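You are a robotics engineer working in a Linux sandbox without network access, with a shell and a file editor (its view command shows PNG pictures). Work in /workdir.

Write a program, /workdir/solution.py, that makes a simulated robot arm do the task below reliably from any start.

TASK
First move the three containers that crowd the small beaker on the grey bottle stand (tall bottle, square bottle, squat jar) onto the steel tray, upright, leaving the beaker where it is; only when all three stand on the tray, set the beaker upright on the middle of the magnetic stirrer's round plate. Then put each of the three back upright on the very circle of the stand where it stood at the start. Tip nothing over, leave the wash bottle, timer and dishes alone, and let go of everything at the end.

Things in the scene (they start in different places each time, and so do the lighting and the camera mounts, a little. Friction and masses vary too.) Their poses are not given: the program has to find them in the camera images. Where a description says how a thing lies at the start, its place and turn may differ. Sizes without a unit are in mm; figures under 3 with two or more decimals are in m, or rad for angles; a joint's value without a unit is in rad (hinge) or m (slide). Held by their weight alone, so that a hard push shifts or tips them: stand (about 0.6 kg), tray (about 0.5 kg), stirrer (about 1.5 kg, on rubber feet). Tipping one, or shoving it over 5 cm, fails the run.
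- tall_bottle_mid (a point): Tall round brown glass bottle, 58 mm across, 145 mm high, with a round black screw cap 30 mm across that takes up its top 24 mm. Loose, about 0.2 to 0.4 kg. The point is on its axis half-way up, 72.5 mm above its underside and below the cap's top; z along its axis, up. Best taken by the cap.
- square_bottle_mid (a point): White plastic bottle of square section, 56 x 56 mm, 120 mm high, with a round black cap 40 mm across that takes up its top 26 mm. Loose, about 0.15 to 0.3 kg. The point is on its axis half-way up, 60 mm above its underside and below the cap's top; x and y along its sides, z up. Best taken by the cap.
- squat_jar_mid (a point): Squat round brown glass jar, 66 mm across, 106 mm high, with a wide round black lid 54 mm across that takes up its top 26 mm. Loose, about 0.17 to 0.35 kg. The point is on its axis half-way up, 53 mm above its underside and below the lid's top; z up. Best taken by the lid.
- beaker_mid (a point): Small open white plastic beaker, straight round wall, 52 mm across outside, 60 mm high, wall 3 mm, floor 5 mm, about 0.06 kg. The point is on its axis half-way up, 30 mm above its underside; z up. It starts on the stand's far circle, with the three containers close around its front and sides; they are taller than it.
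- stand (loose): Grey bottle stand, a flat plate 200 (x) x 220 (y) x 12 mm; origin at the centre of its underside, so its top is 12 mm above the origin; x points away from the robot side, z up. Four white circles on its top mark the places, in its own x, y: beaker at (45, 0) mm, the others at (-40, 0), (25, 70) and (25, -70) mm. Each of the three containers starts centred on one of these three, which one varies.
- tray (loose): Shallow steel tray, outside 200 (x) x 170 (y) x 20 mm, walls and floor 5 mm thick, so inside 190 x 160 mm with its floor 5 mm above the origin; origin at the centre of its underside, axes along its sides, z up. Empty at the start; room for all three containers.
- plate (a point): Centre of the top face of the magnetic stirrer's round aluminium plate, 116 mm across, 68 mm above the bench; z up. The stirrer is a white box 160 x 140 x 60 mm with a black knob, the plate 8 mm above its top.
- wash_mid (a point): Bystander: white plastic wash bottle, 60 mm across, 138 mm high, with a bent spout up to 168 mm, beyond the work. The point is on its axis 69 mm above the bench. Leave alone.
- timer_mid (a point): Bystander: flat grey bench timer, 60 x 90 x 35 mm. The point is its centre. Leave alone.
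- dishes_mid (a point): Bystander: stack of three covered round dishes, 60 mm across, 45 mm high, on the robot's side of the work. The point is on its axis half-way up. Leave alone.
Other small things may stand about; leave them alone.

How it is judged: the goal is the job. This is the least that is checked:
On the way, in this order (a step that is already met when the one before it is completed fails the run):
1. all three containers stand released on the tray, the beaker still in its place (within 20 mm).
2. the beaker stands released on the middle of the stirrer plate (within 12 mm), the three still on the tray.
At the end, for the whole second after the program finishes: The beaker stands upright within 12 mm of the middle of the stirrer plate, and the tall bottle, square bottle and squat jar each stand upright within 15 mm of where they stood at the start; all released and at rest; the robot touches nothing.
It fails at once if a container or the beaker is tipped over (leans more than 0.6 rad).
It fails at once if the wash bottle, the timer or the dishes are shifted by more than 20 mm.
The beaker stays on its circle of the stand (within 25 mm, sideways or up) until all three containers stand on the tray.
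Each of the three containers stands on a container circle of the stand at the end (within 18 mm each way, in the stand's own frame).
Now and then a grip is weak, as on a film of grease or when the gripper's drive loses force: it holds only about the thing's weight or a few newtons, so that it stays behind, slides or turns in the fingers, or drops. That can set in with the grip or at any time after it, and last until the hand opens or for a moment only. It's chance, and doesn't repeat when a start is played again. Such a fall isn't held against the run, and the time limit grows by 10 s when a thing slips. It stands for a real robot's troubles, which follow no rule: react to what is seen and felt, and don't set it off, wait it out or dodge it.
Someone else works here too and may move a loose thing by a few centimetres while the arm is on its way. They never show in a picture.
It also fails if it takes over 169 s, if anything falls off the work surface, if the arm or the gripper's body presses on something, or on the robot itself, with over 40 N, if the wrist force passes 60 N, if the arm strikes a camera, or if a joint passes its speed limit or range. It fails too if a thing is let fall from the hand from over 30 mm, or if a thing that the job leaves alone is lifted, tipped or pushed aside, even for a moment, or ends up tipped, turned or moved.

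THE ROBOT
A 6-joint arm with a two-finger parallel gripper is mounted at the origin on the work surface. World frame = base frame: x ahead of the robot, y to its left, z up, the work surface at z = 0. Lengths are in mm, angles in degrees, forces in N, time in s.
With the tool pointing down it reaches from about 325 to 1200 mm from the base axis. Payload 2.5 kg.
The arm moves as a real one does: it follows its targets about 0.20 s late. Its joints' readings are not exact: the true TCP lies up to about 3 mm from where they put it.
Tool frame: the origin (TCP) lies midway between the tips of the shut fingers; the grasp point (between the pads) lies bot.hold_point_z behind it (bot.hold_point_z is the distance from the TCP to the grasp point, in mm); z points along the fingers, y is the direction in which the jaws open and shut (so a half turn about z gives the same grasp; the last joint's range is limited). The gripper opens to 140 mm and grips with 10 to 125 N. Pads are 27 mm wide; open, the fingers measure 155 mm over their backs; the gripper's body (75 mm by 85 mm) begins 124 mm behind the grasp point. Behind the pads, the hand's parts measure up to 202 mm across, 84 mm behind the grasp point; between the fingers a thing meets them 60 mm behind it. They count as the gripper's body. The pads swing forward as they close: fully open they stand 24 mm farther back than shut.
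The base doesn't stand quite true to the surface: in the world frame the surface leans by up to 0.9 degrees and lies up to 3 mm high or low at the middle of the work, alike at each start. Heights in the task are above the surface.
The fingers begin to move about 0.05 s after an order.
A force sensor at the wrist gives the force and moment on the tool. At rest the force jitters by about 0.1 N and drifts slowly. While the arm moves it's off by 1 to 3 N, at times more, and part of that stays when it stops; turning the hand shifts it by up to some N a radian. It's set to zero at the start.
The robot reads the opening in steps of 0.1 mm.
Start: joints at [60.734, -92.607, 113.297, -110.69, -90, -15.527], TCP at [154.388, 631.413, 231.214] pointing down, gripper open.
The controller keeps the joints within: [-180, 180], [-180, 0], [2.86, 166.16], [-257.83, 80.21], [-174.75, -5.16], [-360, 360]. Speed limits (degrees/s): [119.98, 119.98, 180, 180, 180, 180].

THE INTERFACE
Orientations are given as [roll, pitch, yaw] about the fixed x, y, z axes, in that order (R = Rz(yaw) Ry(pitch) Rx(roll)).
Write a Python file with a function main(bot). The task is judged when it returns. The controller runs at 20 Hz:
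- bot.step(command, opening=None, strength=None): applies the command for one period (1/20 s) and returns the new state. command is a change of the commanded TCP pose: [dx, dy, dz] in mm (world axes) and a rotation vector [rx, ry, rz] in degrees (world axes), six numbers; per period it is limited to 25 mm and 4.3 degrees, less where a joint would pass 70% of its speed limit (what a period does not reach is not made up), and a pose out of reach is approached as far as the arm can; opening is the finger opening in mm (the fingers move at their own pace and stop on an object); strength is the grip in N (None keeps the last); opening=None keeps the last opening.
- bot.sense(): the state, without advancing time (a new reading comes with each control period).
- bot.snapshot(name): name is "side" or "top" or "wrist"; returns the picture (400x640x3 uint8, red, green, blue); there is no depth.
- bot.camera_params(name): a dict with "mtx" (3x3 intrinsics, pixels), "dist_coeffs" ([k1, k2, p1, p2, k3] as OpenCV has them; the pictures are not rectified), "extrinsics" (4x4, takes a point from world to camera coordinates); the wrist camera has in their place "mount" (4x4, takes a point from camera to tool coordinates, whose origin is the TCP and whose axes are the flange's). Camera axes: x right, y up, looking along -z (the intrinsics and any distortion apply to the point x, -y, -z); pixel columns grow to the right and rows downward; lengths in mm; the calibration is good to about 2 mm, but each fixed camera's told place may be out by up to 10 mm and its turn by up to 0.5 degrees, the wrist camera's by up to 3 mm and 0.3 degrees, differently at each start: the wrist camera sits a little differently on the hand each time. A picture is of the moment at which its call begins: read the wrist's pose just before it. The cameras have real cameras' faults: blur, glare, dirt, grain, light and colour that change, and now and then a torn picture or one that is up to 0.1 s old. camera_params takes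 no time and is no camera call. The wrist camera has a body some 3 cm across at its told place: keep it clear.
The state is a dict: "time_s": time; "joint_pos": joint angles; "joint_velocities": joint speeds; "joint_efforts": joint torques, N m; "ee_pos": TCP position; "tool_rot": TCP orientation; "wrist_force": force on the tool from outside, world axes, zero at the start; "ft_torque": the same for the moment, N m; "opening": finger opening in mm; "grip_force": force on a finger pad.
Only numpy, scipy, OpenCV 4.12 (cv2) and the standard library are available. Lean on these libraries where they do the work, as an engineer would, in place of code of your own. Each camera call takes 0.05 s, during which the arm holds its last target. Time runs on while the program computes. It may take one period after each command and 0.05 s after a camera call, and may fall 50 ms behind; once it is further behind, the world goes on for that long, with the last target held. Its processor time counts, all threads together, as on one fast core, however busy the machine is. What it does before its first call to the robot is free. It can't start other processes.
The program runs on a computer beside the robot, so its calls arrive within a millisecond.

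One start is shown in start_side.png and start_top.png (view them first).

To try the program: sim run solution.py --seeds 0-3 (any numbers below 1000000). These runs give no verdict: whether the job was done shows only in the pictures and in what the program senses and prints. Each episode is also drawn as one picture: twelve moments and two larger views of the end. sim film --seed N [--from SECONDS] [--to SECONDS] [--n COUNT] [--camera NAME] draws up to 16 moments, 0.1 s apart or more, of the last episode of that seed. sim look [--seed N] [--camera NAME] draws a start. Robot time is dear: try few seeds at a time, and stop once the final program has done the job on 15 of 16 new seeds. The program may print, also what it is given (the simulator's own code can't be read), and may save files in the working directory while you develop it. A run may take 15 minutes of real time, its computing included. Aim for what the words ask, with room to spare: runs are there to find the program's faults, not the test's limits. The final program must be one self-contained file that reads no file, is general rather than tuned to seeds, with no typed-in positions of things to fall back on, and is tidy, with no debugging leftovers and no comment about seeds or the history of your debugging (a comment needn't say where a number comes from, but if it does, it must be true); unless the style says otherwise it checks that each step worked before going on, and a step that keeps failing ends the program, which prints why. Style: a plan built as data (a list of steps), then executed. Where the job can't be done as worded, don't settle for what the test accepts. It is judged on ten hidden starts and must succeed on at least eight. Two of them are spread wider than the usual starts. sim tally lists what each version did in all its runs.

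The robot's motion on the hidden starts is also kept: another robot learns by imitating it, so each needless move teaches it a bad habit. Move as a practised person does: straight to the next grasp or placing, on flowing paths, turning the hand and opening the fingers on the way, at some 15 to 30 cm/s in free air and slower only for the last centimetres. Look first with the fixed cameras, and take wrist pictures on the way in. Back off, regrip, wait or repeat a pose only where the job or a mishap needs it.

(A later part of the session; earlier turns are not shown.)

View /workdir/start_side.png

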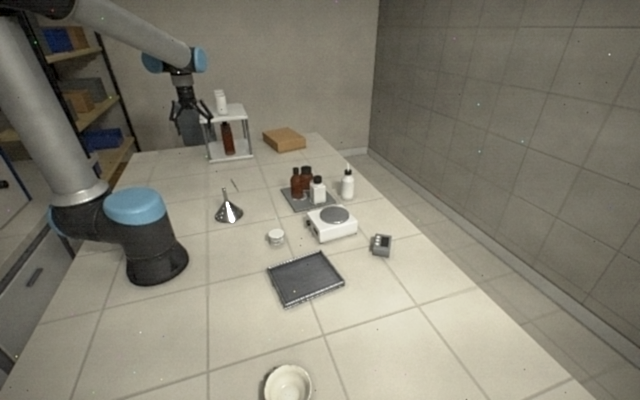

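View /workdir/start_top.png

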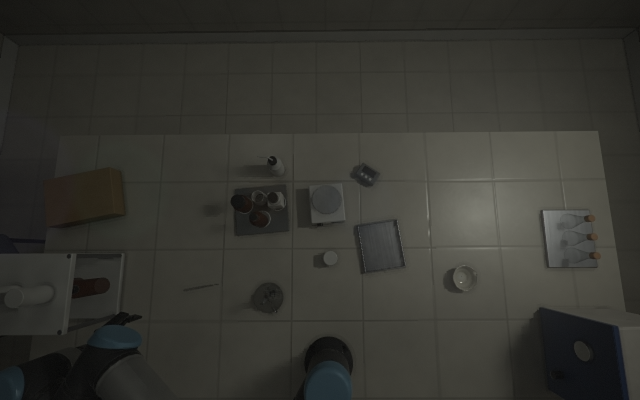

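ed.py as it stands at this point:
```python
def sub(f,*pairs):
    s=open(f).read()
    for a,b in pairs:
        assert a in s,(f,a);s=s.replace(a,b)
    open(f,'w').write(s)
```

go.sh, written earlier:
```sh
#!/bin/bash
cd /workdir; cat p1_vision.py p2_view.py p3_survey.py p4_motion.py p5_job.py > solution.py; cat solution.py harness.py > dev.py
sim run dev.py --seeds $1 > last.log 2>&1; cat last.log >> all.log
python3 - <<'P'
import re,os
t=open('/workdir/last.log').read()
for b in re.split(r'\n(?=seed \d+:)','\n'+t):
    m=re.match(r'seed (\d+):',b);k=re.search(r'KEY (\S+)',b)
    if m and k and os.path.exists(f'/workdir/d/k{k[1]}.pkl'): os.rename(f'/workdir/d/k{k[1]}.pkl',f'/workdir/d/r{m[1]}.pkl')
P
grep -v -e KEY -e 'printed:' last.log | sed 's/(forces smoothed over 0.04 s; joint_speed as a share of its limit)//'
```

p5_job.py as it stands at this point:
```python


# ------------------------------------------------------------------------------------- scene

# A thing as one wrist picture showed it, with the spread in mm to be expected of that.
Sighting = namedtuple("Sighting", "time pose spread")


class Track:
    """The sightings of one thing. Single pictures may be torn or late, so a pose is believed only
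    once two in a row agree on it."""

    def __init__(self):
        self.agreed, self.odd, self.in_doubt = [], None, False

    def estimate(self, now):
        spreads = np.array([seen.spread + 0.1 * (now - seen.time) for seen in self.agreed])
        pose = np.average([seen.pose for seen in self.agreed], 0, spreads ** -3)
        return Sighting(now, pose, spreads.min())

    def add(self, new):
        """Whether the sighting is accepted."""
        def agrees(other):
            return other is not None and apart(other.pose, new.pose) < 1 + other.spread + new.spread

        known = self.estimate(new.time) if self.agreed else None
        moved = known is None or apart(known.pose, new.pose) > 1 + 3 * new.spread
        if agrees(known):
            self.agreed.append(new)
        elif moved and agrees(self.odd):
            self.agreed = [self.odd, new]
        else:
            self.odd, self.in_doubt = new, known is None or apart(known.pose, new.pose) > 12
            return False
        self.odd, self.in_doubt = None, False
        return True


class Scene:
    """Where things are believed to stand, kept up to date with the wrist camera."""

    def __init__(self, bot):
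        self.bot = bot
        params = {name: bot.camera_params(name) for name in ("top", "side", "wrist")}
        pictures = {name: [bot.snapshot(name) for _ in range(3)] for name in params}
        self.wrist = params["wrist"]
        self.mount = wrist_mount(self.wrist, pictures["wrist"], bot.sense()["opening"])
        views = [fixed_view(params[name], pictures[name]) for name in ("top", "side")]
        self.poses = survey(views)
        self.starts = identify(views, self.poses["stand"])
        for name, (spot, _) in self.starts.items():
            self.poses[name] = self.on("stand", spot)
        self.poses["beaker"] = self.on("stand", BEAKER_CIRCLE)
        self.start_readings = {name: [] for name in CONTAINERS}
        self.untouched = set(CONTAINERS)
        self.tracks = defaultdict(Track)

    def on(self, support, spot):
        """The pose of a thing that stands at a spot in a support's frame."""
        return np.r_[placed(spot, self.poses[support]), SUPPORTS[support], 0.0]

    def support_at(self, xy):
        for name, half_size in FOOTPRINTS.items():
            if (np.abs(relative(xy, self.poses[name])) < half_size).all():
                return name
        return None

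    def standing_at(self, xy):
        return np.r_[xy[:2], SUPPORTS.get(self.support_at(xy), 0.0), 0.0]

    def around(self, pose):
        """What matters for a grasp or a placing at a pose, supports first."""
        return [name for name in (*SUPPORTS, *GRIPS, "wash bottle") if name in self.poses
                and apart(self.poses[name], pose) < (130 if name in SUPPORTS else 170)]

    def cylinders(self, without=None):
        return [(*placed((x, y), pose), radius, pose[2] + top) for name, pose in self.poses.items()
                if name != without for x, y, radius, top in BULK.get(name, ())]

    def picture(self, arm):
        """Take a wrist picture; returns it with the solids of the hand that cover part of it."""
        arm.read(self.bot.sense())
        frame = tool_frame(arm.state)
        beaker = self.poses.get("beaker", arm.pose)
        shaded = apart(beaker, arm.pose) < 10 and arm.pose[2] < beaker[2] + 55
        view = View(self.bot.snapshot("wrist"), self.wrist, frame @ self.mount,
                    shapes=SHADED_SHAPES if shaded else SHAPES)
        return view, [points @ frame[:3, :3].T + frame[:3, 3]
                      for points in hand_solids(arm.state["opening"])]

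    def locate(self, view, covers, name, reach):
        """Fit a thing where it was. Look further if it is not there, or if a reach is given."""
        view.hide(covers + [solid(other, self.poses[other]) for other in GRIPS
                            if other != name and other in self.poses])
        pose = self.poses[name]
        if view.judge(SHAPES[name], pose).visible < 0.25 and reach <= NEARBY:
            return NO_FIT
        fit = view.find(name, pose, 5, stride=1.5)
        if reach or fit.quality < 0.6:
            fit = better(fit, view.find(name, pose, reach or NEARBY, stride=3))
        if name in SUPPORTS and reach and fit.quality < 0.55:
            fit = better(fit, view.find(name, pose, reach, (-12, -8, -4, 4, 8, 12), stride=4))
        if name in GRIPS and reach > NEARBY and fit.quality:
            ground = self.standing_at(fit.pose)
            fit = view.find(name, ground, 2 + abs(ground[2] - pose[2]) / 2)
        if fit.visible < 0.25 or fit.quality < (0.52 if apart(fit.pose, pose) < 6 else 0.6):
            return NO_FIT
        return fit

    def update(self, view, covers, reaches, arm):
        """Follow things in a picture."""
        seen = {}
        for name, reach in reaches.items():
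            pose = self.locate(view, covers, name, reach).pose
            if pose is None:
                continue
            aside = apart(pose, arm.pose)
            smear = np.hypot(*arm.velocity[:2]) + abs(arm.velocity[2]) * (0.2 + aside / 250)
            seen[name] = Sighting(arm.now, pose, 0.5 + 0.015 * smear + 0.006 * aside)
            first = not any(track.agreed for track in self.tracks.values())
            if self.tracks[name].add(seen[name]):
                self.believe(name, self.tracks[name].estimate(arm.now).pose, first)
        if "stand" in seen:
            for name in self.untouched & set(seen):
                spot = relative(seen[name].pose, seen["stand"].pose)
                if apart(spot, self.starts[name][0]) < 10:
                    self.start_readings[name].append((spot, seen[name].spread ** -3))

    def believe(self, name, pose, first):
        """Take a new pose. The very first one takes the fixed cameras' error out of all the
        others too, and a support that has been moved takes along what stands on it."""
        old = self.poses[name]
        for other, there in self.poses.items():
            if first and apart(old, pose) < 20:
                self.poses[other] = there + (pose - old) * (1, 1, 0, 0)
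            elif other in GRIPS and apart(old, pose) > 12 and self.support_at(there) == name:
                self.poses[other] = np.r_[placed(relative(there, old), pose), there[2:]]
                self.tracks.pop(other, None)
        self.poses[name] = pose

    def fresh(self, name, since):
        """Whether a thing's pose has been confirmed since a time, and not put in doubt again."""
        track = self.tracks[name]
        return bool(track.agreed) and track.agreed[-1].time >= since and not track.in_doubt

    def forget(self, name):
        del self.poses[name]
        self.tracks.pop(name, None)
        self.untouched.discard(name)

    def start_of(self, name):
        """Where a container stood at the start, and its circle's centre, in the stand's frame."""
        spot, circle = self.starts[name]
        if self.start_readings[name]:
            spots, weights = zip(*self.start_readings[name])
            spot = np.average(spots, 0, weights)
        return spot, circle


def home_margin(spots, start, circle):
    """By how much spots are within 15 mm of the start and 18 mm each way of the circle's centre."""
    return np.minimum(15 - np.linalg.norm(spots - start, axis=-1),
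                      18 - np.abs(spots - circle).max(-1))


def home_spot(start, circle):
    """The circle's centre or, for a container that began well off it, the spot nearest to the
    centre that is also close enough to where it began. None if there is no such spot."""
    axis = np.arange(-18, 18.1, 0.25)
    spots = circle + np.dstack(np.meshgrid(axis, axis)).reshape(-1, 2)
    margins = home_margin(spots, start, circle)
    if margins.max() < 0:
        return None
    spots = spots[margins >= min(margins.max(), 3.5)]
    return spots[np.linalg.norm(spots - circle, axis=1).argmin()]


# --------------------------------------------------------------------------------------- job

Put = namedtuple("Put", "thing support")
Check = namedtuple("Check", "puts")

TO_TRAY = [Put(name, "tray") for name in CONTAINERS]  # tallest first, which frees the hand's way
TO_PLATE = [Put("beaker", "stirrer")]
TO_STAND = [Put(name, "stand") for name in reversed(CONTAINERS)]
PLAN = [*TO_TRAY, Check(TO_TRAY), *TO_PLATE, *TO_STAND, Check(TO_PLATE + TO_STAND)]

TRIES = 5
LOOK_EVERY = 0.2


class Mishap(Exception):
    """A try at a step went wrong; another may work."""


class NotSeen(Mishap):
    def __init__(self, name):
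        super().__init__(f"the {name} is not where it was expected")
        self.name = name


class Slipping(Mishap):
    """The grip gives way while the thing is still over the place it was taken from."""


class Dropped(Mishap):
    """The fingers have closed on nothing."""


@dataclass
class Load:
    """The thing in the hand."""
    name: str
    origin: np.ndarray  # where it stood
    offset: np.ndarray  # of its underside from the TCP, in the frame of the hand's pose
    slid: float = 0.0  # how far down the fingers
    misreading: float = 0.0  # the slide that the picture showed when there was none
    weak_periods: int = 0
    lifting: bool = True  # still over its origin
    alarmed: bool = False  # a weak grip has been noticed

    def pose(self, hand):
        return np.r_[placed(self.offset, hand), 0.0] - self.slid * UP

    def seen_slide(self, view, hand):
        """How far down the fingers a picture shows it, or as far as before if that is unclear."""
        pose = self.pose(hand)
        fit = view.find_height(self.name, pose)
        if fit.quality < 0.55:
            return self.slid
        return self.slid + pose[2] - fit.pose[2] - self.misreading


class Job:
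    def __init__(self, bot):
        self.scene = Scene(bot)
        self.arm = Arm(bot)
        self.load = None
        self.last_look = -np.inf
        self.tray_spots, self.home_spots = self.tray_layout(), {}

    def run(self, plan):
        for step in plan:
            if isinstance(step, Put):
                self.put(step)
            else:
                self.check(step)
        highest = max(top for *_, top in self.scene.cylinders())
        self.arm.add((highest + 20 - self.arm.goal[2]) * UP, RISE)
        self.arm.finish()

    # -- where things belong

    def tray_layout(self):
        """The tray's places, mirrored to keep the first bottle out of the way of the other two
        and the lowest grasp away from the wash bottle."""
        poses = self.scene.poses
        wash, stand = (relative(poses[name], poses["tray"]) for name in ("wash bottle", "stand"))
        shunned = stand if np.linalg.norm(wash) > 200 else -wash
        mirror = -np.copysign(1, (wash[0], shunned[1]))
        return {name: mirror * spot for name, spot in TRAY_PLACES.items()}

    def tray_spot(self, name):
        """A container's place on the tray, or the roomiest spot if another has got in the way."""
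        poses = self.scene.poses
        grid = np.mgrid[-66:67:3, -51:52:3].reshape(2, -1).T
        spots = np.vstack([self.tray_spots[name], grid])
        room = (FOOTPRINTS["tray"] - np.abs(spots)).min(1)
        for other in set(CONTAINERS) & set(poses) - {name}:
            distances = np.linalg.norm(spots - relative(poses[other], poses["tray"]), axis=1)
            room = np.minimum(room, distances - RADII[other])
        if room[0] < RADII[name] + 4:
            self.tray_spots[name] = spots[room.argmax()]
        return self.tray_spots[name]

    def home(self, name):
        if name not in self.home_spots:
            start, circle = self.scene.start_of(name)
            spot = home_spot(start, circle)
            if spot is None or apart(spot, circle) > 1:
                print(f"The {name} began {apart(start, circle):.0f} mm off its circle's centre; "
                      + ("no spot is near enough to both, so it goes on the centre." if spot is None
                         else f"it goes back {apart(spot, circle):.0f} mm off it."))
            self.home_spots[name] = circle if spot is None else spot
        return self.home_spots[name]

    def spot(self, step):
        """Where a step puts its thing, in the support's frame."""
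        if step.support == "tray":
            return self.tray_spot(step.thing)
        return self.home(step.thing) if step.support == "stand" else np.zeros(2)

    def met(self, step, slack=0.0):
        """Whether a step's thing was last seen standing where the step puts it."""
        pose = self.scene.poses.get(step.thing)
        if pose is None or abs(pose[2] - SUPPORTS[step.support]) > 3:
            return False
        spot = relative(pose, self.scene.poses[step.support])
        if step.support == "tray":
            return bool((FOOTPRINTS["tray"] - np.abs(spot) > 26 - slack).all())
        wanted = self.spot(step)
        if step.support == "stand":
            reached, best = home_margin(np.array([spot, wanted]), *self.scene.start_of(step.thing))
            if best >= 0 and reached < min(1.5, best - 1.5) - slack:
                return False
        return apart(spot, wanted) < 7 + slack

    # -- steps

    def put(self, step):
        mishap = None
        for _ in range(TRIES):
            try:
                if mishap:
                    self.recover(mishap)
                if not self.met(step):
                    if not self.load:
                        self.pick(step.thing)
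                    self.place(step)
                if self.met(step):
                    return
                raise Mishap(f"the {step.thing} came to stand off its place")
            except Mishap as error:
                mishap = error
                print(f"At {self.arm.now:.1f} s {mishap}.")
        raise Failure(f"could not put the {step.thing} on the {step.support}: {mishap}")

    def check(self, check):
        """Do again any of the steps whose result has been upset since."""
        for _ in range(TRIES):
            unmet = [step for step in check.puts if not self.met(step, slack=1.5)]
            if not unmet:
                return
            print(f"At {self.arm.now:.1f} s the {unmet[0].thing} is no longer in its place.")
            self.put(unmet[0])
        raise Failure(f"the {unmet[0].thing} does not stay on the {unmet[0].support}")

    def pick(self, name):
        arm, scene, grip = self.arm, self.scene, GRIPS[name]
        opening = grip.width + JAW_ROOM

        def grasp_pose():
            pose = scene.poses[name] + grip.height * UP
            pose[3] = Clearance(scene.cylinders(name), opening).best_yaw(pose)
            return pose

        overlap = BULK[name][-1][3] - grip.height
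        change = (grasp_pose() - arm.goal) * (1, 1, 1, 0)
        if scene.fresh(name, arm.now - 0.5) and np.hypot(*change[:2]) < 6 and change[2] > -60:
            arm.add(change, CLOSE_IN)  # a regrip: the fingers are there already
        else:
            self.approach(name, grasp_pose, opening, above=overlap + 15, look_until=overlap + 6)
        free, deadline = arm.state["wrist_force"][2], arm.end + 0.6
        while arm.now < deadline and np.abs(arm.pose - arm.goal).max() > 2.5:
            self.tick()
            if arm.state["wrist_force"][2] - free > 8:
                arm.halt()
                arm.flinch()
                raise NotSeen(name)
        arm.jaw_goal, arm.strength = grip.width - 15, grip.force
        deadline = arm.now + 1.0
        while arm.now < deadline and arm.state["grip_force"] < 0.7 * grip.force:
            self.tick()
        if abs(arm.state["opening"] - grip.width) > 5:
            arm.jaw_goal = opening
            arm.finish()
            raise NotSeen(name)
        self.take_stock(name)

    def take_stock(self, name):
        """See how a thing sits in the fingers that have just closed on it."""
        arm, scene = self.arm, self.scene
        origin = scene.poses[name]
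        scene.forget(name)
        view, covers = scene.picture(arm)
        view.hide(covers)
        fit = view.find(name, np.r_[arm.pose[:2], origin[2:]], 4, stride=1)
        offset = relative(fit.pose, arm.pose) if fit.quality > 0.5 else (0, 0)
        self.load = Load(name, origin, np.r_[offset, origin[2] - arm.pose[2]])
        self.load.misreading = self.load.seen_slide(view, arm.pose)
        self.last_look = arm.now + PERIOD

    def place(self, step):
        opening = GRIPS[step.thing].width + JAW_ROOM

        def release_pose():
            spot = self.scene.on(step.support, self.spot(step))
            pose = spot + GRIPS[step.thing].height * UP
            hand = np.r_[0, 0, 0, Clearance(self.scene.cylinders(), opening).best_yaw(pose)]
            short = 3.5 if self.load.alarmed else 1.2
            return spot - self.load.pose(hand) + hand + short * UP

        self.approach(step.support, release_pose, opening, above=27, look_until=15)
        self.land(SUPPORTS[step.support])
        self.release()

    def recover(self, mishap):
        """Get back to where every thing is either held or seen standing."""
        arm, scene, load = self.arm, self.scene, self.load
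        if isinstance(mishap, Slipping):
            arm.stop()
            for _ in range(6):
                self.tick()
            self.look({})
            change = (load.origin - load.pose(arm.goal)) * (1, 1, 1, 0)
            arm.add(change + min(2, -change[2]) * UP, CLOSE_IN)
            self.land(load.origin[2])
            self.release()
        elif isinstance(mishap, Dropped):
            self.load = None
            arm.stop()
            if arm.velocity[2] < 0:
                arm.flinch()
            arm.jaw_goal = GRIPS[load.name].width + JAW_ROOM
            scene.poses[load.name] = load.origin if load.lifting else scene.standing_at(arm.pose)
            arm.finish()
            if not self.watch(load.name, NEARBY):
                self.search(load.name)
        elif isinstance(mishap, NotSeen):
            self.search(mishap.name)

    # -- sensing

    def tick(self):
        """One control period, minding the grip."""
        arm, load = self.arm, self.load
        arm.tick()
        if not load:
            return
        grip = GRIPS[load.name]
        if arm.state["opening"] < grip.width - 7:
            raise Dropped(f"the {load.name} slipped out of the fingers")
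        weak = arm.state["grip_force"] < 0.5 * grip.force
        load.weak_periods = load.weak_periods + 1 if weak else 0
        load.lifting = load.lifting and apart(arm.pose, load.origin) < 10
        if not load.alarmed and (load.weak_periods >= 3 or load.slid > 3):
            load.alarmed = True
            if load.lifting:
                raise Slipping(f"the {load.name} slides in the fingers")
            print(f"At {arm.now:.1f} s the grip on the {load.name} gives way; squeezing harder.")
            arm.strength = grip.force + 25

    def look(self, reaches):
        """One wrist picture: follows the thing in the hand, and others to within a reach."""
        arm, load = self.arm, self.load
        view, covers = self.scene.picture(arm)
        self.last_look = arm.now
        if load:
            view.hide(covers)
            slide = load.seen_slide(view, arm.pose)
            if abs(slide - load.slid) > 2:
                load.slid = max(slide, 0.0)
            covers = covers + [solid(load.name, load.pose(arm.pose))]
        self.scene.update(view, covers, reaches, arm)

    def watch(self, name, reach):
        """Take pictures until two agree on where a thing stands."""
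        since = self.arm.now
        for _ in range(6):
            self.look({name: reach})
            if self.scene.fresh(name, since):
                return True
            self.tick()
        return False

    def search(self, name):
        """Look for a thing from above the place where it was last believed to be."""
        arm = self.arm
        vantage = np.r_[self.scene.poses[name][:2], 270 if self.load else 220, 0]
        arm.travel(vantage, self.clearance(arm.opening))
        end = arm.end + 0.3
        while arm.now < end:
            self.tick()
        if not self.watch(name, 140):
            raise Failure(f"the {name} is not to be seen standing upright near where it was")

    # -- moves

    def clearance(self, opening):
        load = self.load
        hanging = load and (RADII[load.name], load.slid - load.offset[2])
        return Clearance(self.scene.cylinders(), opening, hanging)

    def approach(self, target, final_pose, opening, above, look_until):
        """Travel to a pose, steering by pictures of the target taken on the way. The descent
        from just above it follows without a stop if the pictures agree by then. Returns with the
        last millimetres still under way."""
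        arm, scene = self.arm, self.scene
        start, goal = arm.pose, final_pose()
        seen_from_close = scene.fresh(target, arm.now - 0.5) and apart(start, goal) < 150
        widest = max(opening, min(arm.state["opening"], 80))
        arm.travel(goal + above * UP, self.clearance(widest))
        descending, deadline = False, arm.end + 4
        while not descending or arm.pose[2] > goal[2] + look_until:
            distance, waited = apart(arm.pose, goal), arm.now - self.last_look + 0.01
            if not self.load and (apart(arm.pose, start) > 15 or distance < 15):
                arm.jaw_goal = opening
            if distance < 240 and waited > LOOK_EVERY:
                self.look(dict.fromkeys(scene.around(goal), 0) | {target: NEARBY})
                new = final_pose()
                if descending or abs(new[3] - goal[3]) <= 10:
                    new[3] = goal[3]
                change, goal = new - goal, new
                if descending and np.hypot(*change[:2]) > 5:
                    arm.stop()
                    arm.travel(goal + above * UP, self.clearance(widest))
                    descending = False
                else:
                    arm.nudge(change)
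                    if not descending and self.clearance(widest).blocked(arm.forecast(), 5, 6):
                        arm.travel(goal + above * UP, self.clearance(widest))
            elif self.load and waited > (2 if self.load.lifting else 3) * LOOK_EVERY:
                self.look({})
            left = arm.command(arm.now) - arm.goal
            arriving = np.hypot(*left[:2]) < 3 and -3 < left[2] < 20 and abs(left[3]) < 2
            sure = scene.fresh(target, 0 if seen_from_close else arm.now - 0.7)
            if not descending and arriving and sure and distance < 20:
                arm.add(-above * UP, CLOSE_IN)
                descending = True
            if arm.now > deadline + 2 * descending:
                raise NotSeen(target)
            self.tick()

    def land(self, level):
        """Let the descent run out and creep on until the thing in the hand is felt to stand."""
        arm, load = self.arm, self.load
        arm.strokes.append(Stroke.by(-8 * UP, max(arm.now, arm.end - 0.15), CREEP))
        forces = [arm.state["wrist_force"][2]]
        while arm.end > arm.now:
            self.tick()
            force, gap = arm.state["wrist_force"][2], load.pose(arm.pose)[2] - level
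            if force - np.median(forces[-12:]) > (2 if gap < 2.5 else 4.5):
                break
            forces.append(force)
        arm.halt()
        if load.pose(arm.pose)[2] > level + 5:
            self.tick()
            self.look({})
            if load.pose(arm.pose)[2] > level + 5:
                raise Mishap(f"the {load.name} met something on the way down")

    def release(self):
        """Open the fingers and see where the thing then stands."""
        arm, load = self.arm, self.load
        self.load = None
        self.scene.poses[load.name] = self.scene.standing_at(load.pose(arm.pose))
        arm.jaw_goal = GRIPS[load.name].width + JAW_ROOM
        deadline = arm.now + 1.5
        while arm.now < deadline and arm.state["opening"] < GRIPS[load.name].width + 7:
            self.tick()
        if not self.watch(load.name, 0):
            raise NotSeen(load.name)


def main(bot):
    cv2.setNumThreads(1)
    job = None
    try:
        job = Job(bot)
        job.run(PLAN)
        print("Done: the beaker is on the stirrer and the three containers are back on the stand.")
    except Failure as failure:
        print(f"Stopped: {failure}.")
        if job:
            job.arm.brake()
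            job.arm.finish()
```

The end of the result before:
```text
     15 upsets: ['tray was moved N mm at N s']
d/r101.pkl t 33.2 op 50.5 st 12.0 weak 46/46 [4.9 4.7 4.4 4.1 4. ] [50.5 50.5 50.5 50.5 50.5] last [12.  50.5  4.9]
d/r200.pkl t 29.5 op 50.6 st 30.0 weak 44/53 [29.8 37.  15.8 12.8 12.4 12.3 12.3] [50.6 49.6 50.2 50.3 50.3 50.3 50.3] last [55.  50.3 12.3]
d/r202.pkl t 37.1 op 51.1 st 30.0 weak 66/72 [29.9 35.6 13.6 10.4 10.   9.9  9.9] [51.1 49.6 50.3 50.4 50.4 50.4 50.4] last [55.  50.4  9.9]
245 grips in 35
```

```bash
cd /workdir && python3 - <<'E'
from ed import sub
sub('p5_job.py',("            arm.strength = grip.force + 25\n","            arm.jaw_goal, arm.strength = grip.width - 25, grip.force + 25\n"))
E
cp d/r200.pkl d/o200.pk; cp d/r202.pkl d/o202.pk; ./go.sh 200,202; cat > t11.py <<'E'
import pickle,numpy as np,sys
for s in sys.argv[1:]:
    L=pickle.load(open(f'd/r{s}.pkl','rb'));print('seed',s);last=None
    for c,o,st,x in L['steps']:
        k=(round(o,1),st,round(x['opening'],1),round(x['grip_force']))
        if st and st>=30 and x['grip_force']>1 and k!=last: print('  ',round(x['time_s'],2),k,np.round(x['ee_pos']))
        last=k
E
python3 t11.py 200 202
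```

```text
seed 200: ran (57.18 s, 1.78 s of it while the program computed)
  peaks : {'wrist_N': 9.17, 'joint_speed': 0.24}
    Done: the beaker is on the stirrer and the three containers are back on the stand.
    RES tall start [ 0.8 -0. ] end [-0.2 -0.5] m 13.9 | squa start [ 0.3 -0.1] end [-0.6 -0.5] m 14.0 | squa start [1.6 2.4] end [0.2 0.2] m 12.4 | beaker 0.4
seed 202: ran (68.17 s, 1.57 s of it while the program computed)
  peaks : {'wrist_N': 8.17, 'joint_speed': 0.35}
    Done: the beaker is on the stirrer and the three containers are back on the stand.
    RES tall start [ 0.3 -0.4] end [-0.1 -1. ] m 14.2 | squa start [ 0.1 -1.1] end [-0.4 -0.6] m 14.3 | squa start [ 0.6 -0.2] end [ 0.  -0.8] m 14.2 | beaker 0.2
seed 200 drawn, picture: /workdir/pics/film_96_200.png
seed 202 drawn, picture: /workdir/pics/film_96_202.png
2 run
seed 200
   29.14 (46.0, 30, 51.5, 10) [667. -80.  34.]
   29.19 (41.0, 30, 50.6, 30) [668. -80.  34.]
   29.29 (37.0, 30, 50.6, 30) [668. -80.  34.]
   32.34 (43.0, 30, 50.6, 31) [ 570. -372.   92.]
   32.39 (49.0, 30, 50.6, 31) [ 570. -373.   92.]
   32.44 (55.0, 30, 50.6, 30) [ 570. -373.   92.]
seed 202
   36.09 (46.0, 30, 51.7, 15) [ 482. -309.   34.]
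   36.14 (41.0, 30, 51.1, 30) [ 482. -310.   34.]
   36.24 (37.0, 30, 51.1, 30) [ 482. -310.   34.]
   39.39 (43.0, 30, 51.1, 30) [512. -17.  88.]
   39.44 (49.0, 30, 51.1, 30) [512. -17.  88.]
   39.49 (55.0, 30, 51.1, 30) [512. -17.  88.]
```

```bash
cd /workdir && cat p1_vision.py p2_view.py p3_survey.py p4_motion.py p5_job.py > solution.py && md5sum solution.py && awk 'length>100' solution.py | wc -l && sim run solution.py --seeds 300-307 2>&1 | tee final1.log | sed 's/(forces smoothed.*//'
```

```text
1996a4e242832a25316507bfa4acfecb  solution.py
0
seed 300: ran (63.02 s, 1.27 s of it while the program computed)
  peaks 
  printed:
    Done: the beaker is on the stirrer and the three containers are back on the stand.
seed 301: ran (71.71 s, 1.21 s of it while the program computed)
  peaks 
  printed:
    At 34.5 s the beaker slides in the fingers.
    At 39.2 s the grip on the beaker gives way; squeezing harder.
    The tall bottle began 19 mm off its circle's centre; it goes back 8 mm off it.
    Done: the beaker is on the stirrer and the three containers are back on the stand.
seed 302: ran (59.52 s, 1.47 s of it while the program computed)
  peaks 
  printed:
    The square bottle began 22 mm off its circle's centre; it goes back 10 mm off it.
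    Done: the beaker is on the stirrer and the three containers are back on the stand.
seed 303: ran (69.23 s, 1.23 s of it while the program computed)
  peaks 
  printed:
    Done: the beaker is on the stirrer and the three containers are back on the stand.
seed 304: ran (68.66 s, 1.21 s of it while the program computed)
  peaks 
  printed:
    Done: the beaker is on the stirrer and the three containers are back on the stand.
seed 305: ran (69.55 s, 1.15 s of it while the program computed)
  peaks 
  printed:
    Done: the beaker is on the stirrer and the three containers are back on the stand.
seed 306: ran (58.0 s, 1.4 s of it while the program computed)
  peaks 
  printed:
    Done: the beaker is on the stirrer and the three containers are back on the stand.
seed 307: ran (69.5 s, 1.35 s of it while the program computed)
  peaks 
  printed:
    Done: the beaker is on the stirrer and the three containers are back on the stand.
seed 300 drawn, picture: /workdir/pics/film_104_300.png
seed 301 drawn, picture: /workdir/pics/film_104_301.png
seed 302 drawn, picture: /workdir/pics/film_104_302.png
seed 303 drawn, picture: /workdir/pics/film_104_303.png
seed 304 drawn, picture: /workdir/pics/film_104_304.png
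seed 305 drawn, picture: /workdir/pics/film_104_305.png
seed 306 drawn, picture: /workdir/pics/film_104_306.png
seed 307 drawn, picture: /workdir/pics/film_104_307.png
8 run
```

```bash
cd /workdir && sim run solution.py --seeds 308-315 > final2.log 2>&1; cat final2.log | sed 's/(forces smoothed[^)]*)//'; grep peaks final1.log | sed 's/(forces smoothed[^)]*)//'
```

View /workdir/pics/film_104_301.png

```text
seed 308: ran (62.42 s, 1.12 s of it while the program computed)
  peaks : {'wrist_N': 11.72, 'joint_speed': 0.25}; upsets: ['tray was moved 21 mm at 10.0 s']
  printed:
    The square bottle began 18 mm off its circle's centre; it goes back 7 mm off it.
    Done: the beaker is on the stirrer and the three containers are back on the stand.
seed 309: ran (73.61 s, 1.11 s of it while the program computed)
  peaks : {'wrist_N': 9.46, 'joint_speed': 0.35}
  printed:
    The square bottle began 28 mm off its circle's centre; it goes back 16 mm off it.
    The tall bottle began 16 mm off its circle's centre; it goes back 5 mm off it.
    Done: the beaker is on the stirrer and the three containers are back on the stand.
seed 310: ran (60.8 s, 1.15 s of it while the program computed)
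  peaks : {'wrist_N': 8.45, 'joint_speed': 0.25}
  printed:
    Done: the beaker is on the stirrer and the three containers are back on the stand.
seed 311: ran (65.93 s, 1.18 s of it while the program computed)
  peaks : {'wrist_N': 9.98, 'joint_speed': 0.28}
  printed:
    Done: the beaker is on the stirrer and the three containers are back on the stand.
seed 312: ran (66.9 s, 1.1 s of it while the program computed)
  peaks : {'wrist_N': 8.43, 'joint_speed': 0.27}; upsets: ['tray was moved 31 mm at 10.0 s']
  printed:
    Done: the beaker is on the stirrer and the three containers are back on the stand.
seed 313: ran (58.13 s, 1.12 s of it while the program computed)
  peaks : {'wrist_N': 10.06, 'joint_speed': 0.24}; upsets: ['tray was moved 16 mm at 9.0 s']
  printed:
    Done: the beaker is on the stirrer and the three containers are back on the stand.
seed 314: ran (59.58 s, 1.12 s of it while the program computed)
  peaks : {'wrist_N': 10.89, 'joint_speed': 0.26}; upsets: ['tray was moved 18 mm at 7.5 s']
  printed:
    Done: the beaker is on the stirrer and the three containers are back on the stand.
seed 315: ran (59.2 s, 1.15 s of it while the program computed)
  peaks : {'wrist_N': 9.32, 'joint_speed': 0.28}
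  printed:
    Done: the beaker is on the stirrer and the three containers are back on the stand.
seed 308 drawn, picture: /workdir/pics/film_112_308.png
seed 309 drawn, picture: /workdir/pics/film_112_309.png
seed 310 drawn, picture: /workdir/pics/film_112_310.png
seed 311 drawn, picture: /workdir/pics/film_112_311.png
seed 312 drawn, picture: /workdir/pics/film_112_312.png
seed 313 drawn, picture: /workdir/pics/film_112_313.png
seed 314 drawn, picture: /workdir/pics/film_112_314.png
seed 315 drawn, picture: /workdir/pics/film_112_315.png
8 run
  peaks : {'wrist_N': 7.23, 'joint_speed': 0.26}; upsets: ['tray was moved 15 mm at 10.2 s']
  peaks : {'wrist_N': 7.29, 'joint_speed': 0.3}; upsets: ['tray was moved 23 mm at 7.9 s']
  peaks : {'wrist_N': 8.73, 'joint_speed': 0.31}; upsets: ['tray was moved 35 mm at 4.8 s']
  peaks : {'wrist_N': 8.95, 'joint_speed': 0.29}
  peaks : {'wrist_N': 6.38, 'joint_speed': 0.33}
  peaks : {'wrist_N': 7.61, 'joint_speed': 0.27}; upsets: ['tray was moved 32 mm at 3.5 s']
  peaks : {'wrist_N': 8.64, 'joint_speed': 0.26}; upsets: ['tray was moved 31 mm at 5.6 s']
  peaks : {'wrist_N': 9.59, 'joint_speed': 0.3}
```

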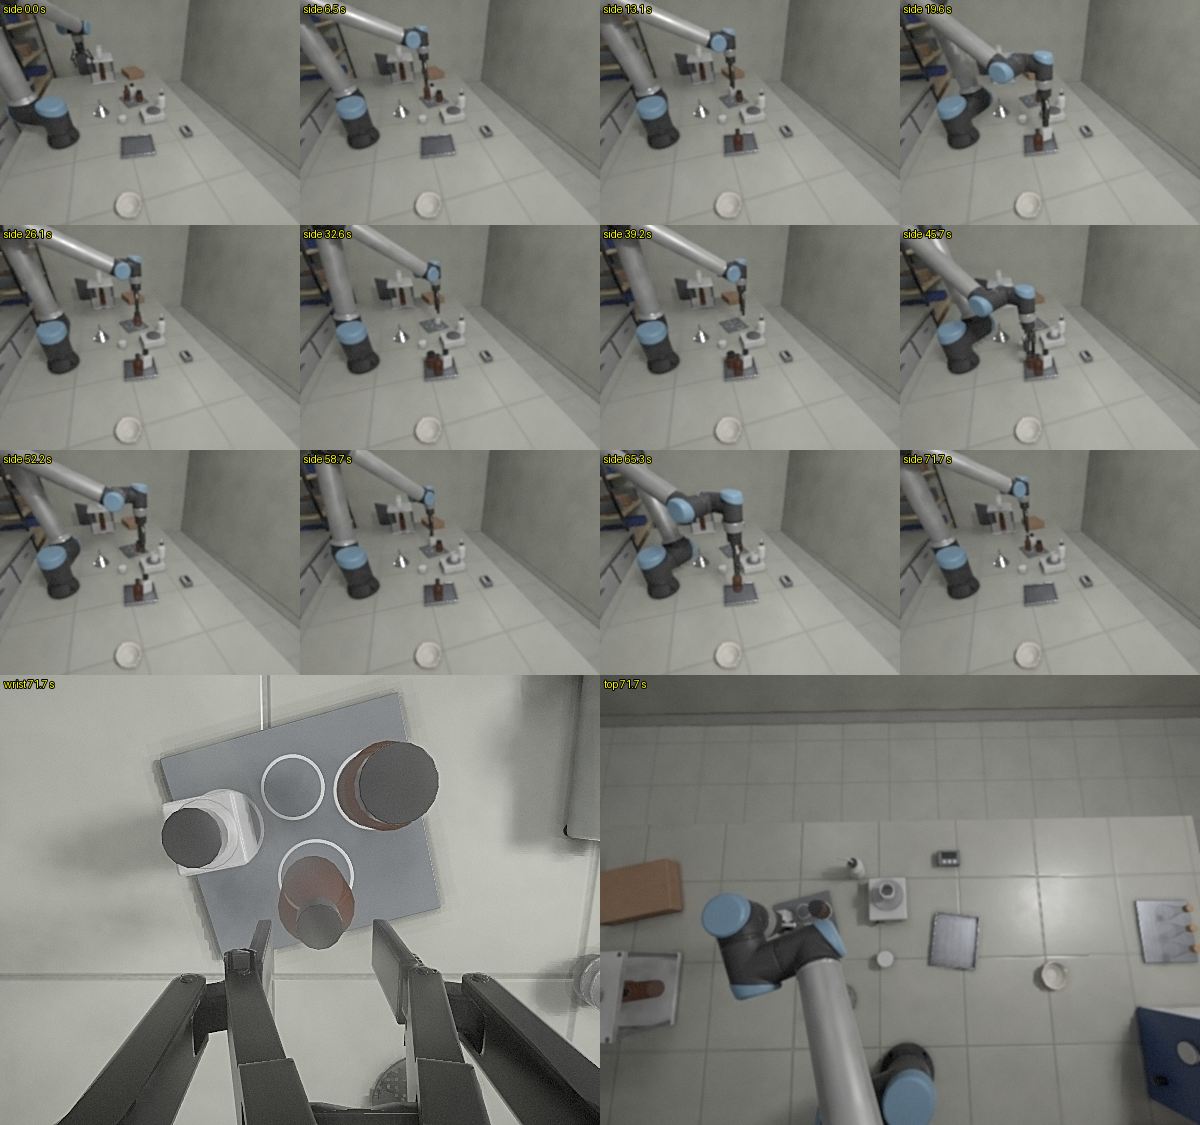

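```bash
cd /workdir && python3 - <<'E'
import cv2,glob,numpy as np
for k,r in enumerate((range(300,308),range(308,316))):
    ims=[]
    for s in r:
        I=cv2.imread(glob.glob(f'pics/film_*_{s}.png')[0])
        w=cv2.resize(I[675:,:600],(400,300),interpolation=cv2.INTER_AREA)
        sd=cv2.resize(I[450+50:675-10,900+80:900+240],(290,300),interpolation=cv2.INTER_CUBIC)
        J=np.hstack([w,sd]);cv2.putText(J,str(s),(150,25),0,.8,(0,0,255),2);ims.append(J)
    cv2.imwrite(f'end{k}.png',np.vstack([np.hstack(ims[i:i+2]) for i in range(0,8,2)]))
E
sim film --seed 301 --from 33.5 --to 43 --n 16 --camera wrist; sim tally | tail -8; md5sum solution.py
```

View /workdir/end0.png

View /workdir/end1.png

```text
picture: /workdir/pics/part_1_301.png
version 12, dev.py: 2 runs, on seeds 40-41; peak wrist force 60 N, highest fall 6 mm, largest shift of a thing to be left alone 525 mm
version 13, dev.py: 3 runs, on seeds 40-42; peak wrist force 63 N, highest fall 48 mm, largest shift of a thing to be left alone 525 mm
version 14, dev.py: 12 runs, on seeds 100-111; peak wrist force 12 N, highest fall 0 mm, largest shift of a thing to be left alone 38 mm
version 15, exp.py: 2 runs, on seeds 101,103; peak wrist force 16 N, highest fall 0 mm, largest shift of a thing to be left alone 587 mm
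version 16, dev.py: 2 runs, on seeds 3,103; peak wrist force 11 N, highest fall 40 mm, largest shift of a thing to be left alone 417 mm
version 17, dev.py: 8 runs, on seeds 200-207; peak wrist force 11 N, highest fall 0 mm, largest shift of a thing to be left alone 12 mm
version 18, dev.py: 2 runs, on seeds 200,202; peak wrist force 9 N, highest fall 0 mm, largest shift of a thing to be left alone 3 mm
version 19, solution.py as it stands: 16 runs, on seeds 300-315; peak wrist force 12 N, highest fall 0 mm, largest shift of a thing to be left alone 12 mm
1996a4e242832a25316507bfa4acfecb  solution.py
```

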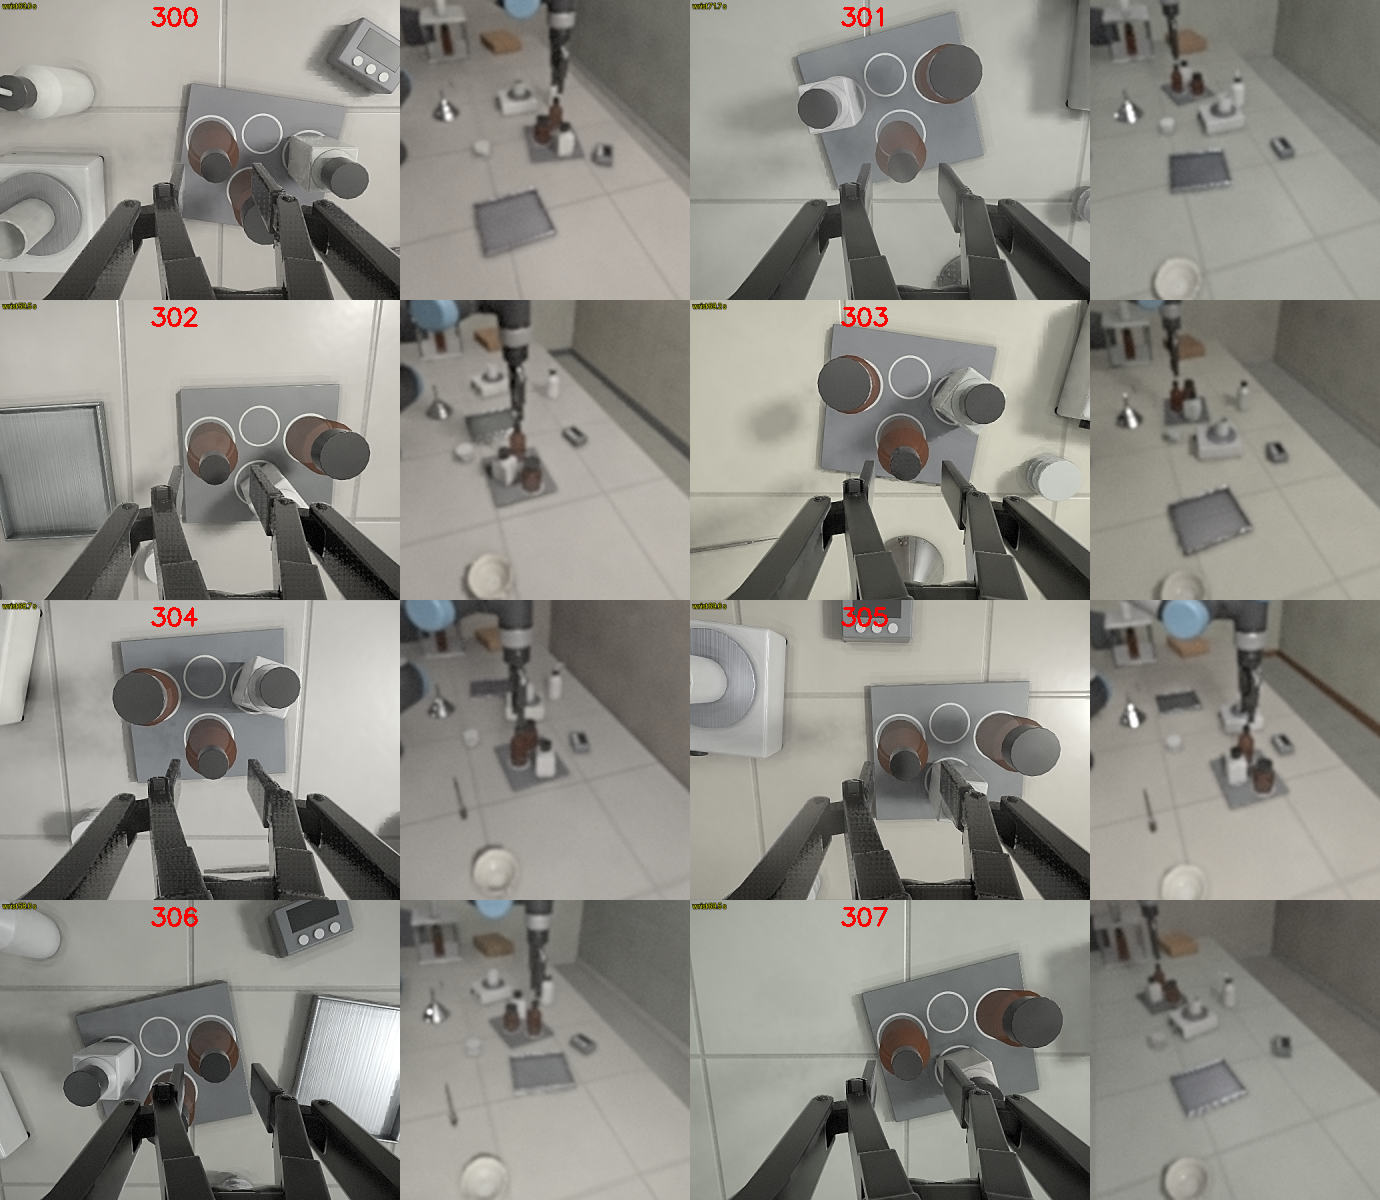

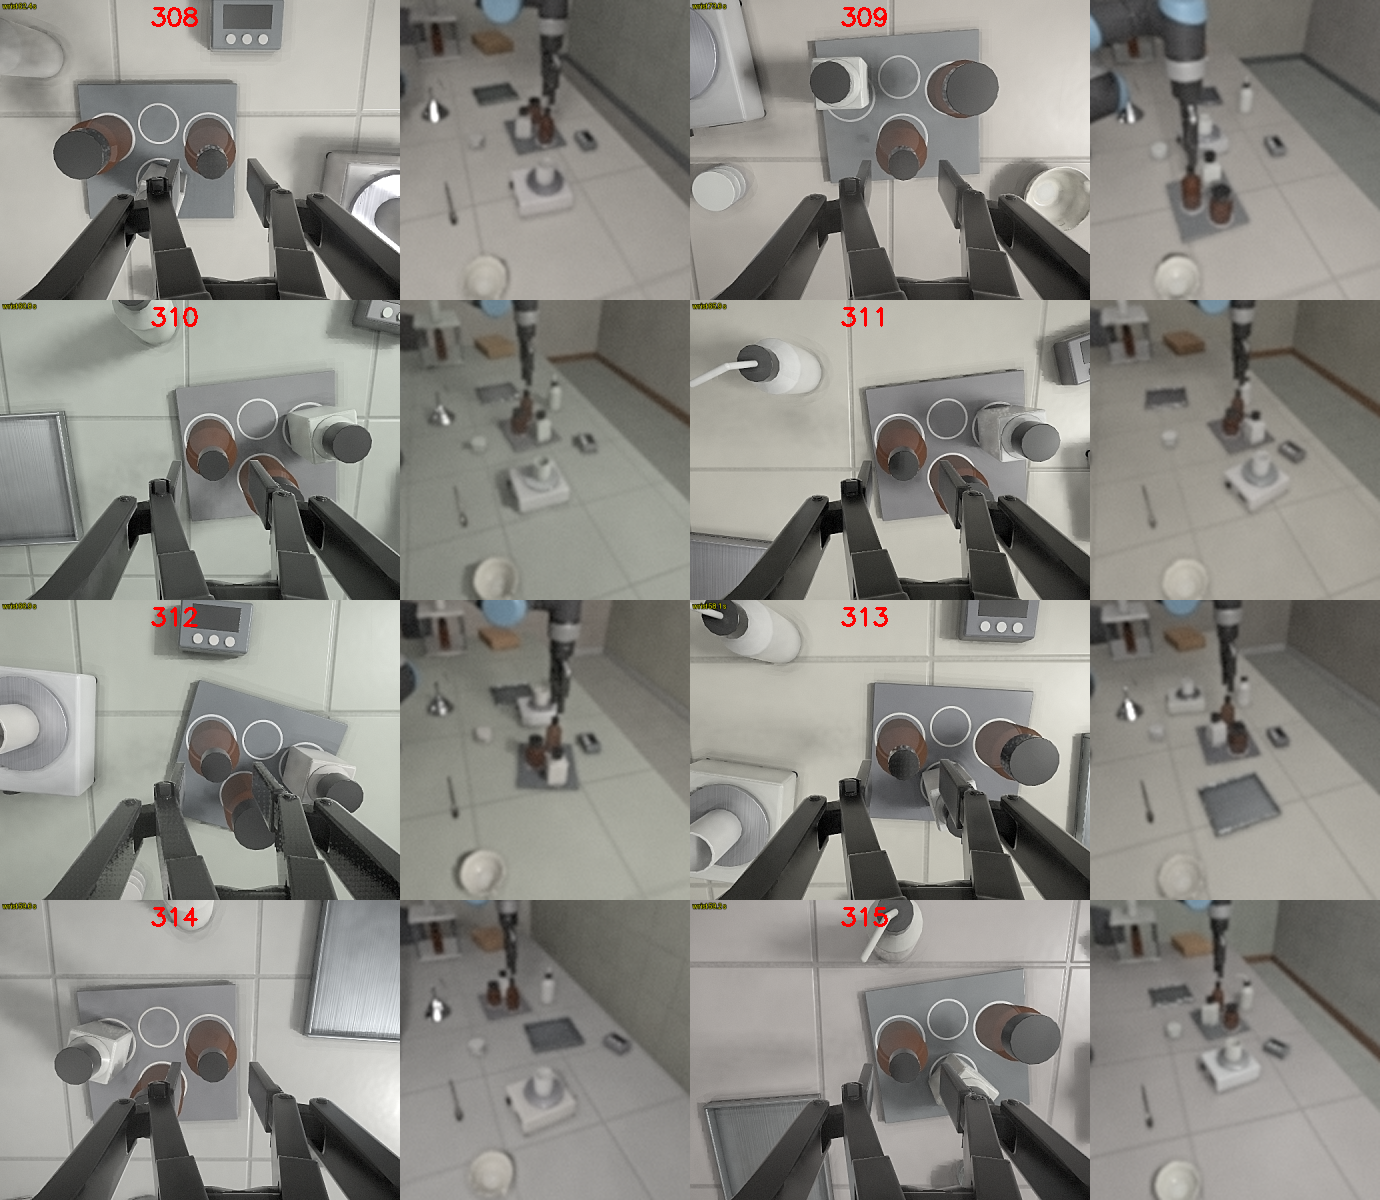

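```bash
cd /workdir && sim tally; sim film --seed 309 --from 0 --to 73.5 --n 2 --camera top; python3 -c "
import cv2,glob,os
f=max(glob.glob('pics/part_*_309.png'),key=os.path.getmtime);print(f,cv2.imread(f).shape)"
```

View /workdir/pics/part_1_301.png

```text
versions 1-7: 47 runs
version 8, dev.py: 4 runs, on seeds 0-1,3,7; peak wrist force 0 N, highest fall 0 mm, largest shift of a thing to be left alone 0 mm
version 9, dev.py: 2 runs, on seeds 3,7; peak wrist force 6 N, highest fall 0 mm, largest shift of a thing to be left alone 627 mm
version 10, dev.py: 4 runs, on seeds 0-1,3,7; peak wrist force 9 N, highest fall 0 mm, largest shift of a thing to be left alone 13 mm
version 11, dev.py: 8 runs, on seeds 11,14,16,19,24,26,30,32; peak wrist force 10 N, highest fall 0 mm, largest shift of a thing to be left alone 17 mm
version 12, dev.py: 2 runs, on seeds 40-41; peak wrist force 60 N, highest fall 6 mm, largest shift of a thing to be left alone 525 mm
version 13, dev.py: 3 runs, on seeds 40-42; peak wrist force 63 N, highest fall 48 mm, largest shift of a thing to be left alone 525 mm
version 14, dev.py: 12 runs, on seeds 100-111; peak wrist force 12 N, highest fall 0 mm, largest shift of a thing to be left alone 38 mm
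version 15, exp.py: 2 runs, on seeds 101,103; peak wrist force 16 N, highest fall 0 mm, largest shift of a thing to be left alone 587 mm
version 16, dev.py: 2 runs, on seeds 3,103; peak wrist force 11 N, highest fall 40 mm, largest shift of a thing to be left alone 417 mm
version 17, dev.py: 8 runs, on seeds 200-207; peak wrist force 11 N, highest fall 0 mm, largest shift of a thing to be left alone 12 mm
version 18, dev.py: 2 runs, on seeds 200,202; peak wrist force 9 N, highest fall 0 mm, largest shift of a thing to be left alone 3 mm
version 19, solution.py as it stands: 16 runs, on seeds 300-315; peak wrist force 12 N, highest fall 0 mm, largest shift of a thing to be left alone 12 mm
picture: /workdir/pics/part_2_309.png
pics/part_2_309.png (450, 1200, 3)
```

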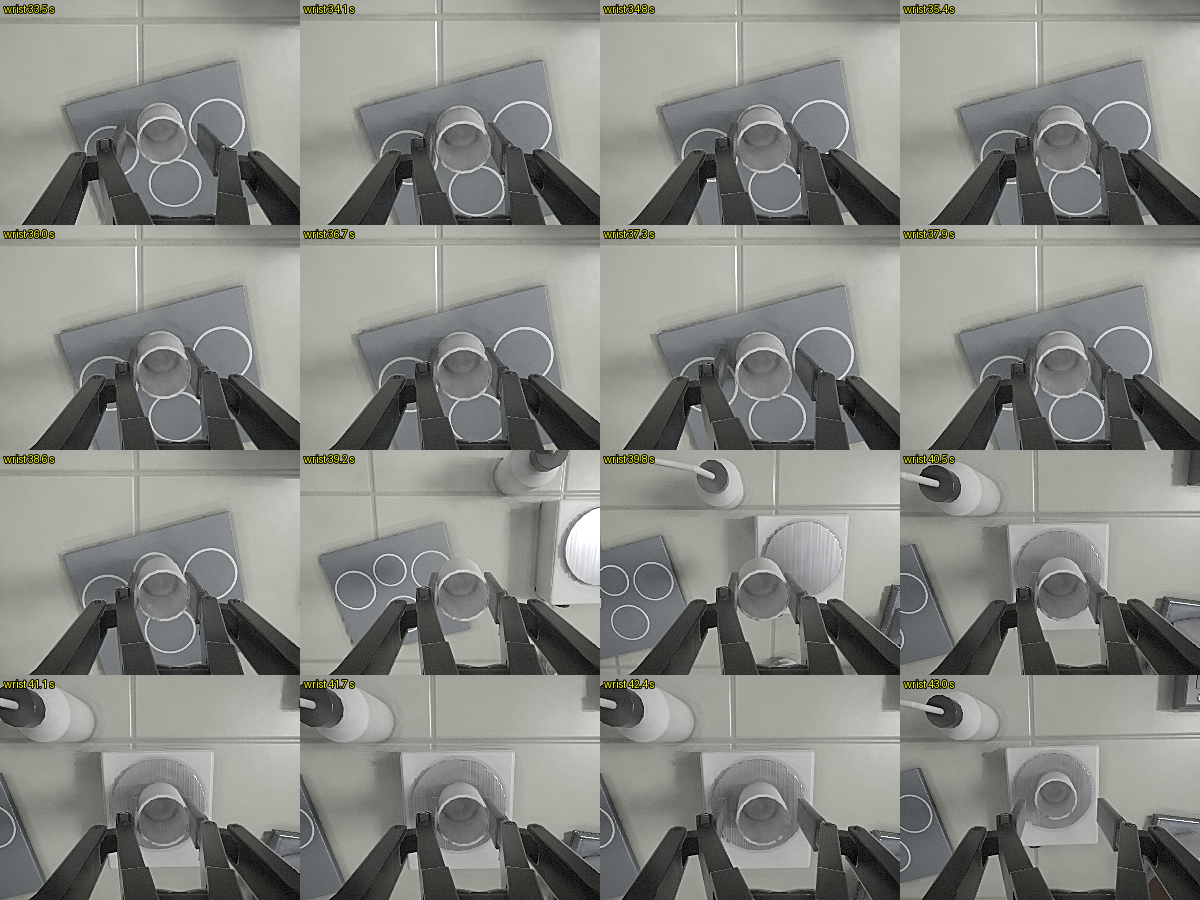

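```bash
cd /workdir && python3 - <<'E'
import re,subprocess,cv2,numpy as np
t=open('final1.log').read()+open('final2.log').read()
ims=[]
for s,T in re.findall(r'seed (\d+): ran \(([\d.]+) s',t):
    o=subprocess.run(f'sim film --seed {s} --from 0 --to {float(T)-.05} --n 2 --camera top',shell=True,capture_output=True,text=True).stdout
    I=cv2.imread(re.search(r'picture: (\S+)',o)[1],0).astype('f4')
    a,b=I[:,:600],I[:,600:]
    b=b*np.median(a)/np.median(b)
    J=np.dstack([b,b,a]).clip(0,255).astype('u1')[150:340,130:480].copy()
    cv2.putText(J,s,(5,15),0,.5,(0,0,0),1);ims.append(J)
cv2.imwrite('diff.png',np.vstack([np.hstack(ims[i:i+4]) for i in range(0,16,4)]))
E
```

View /workdir/diff.png

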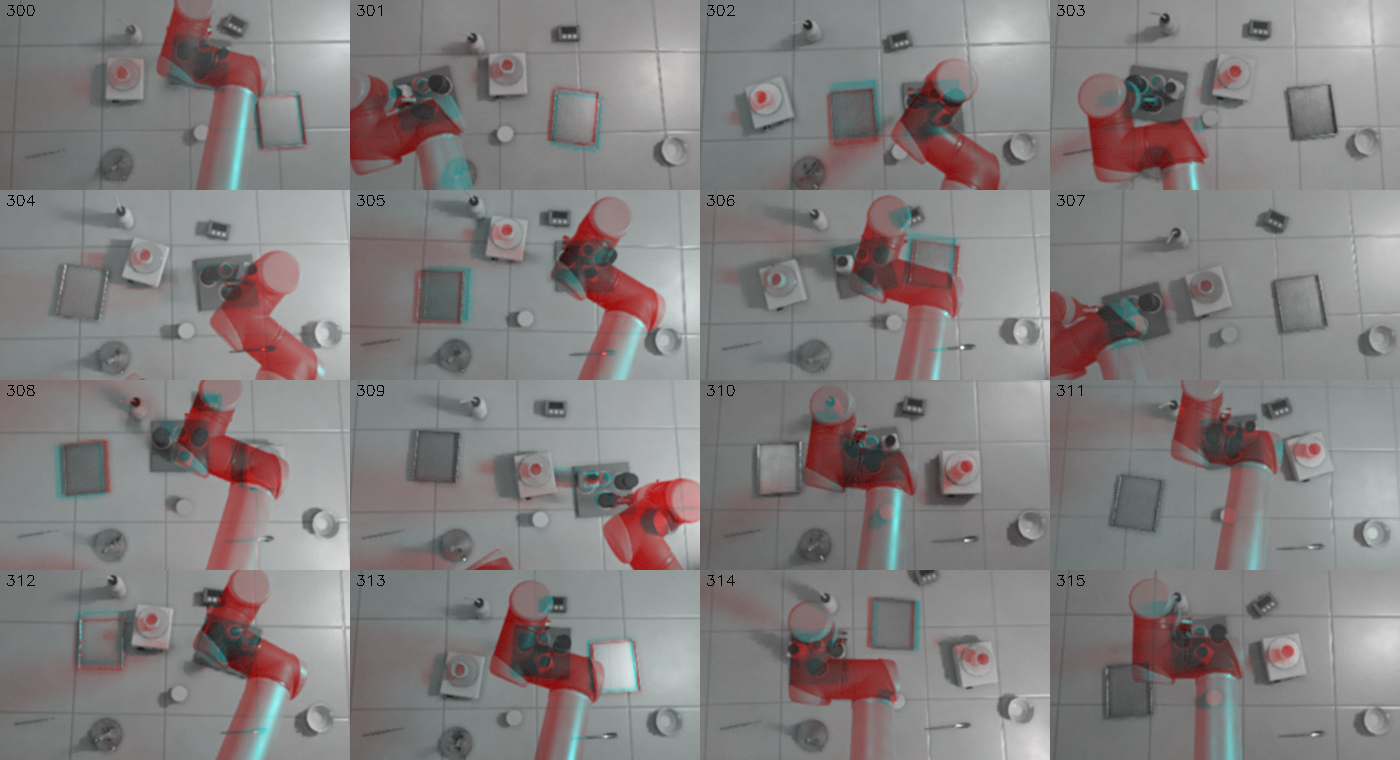

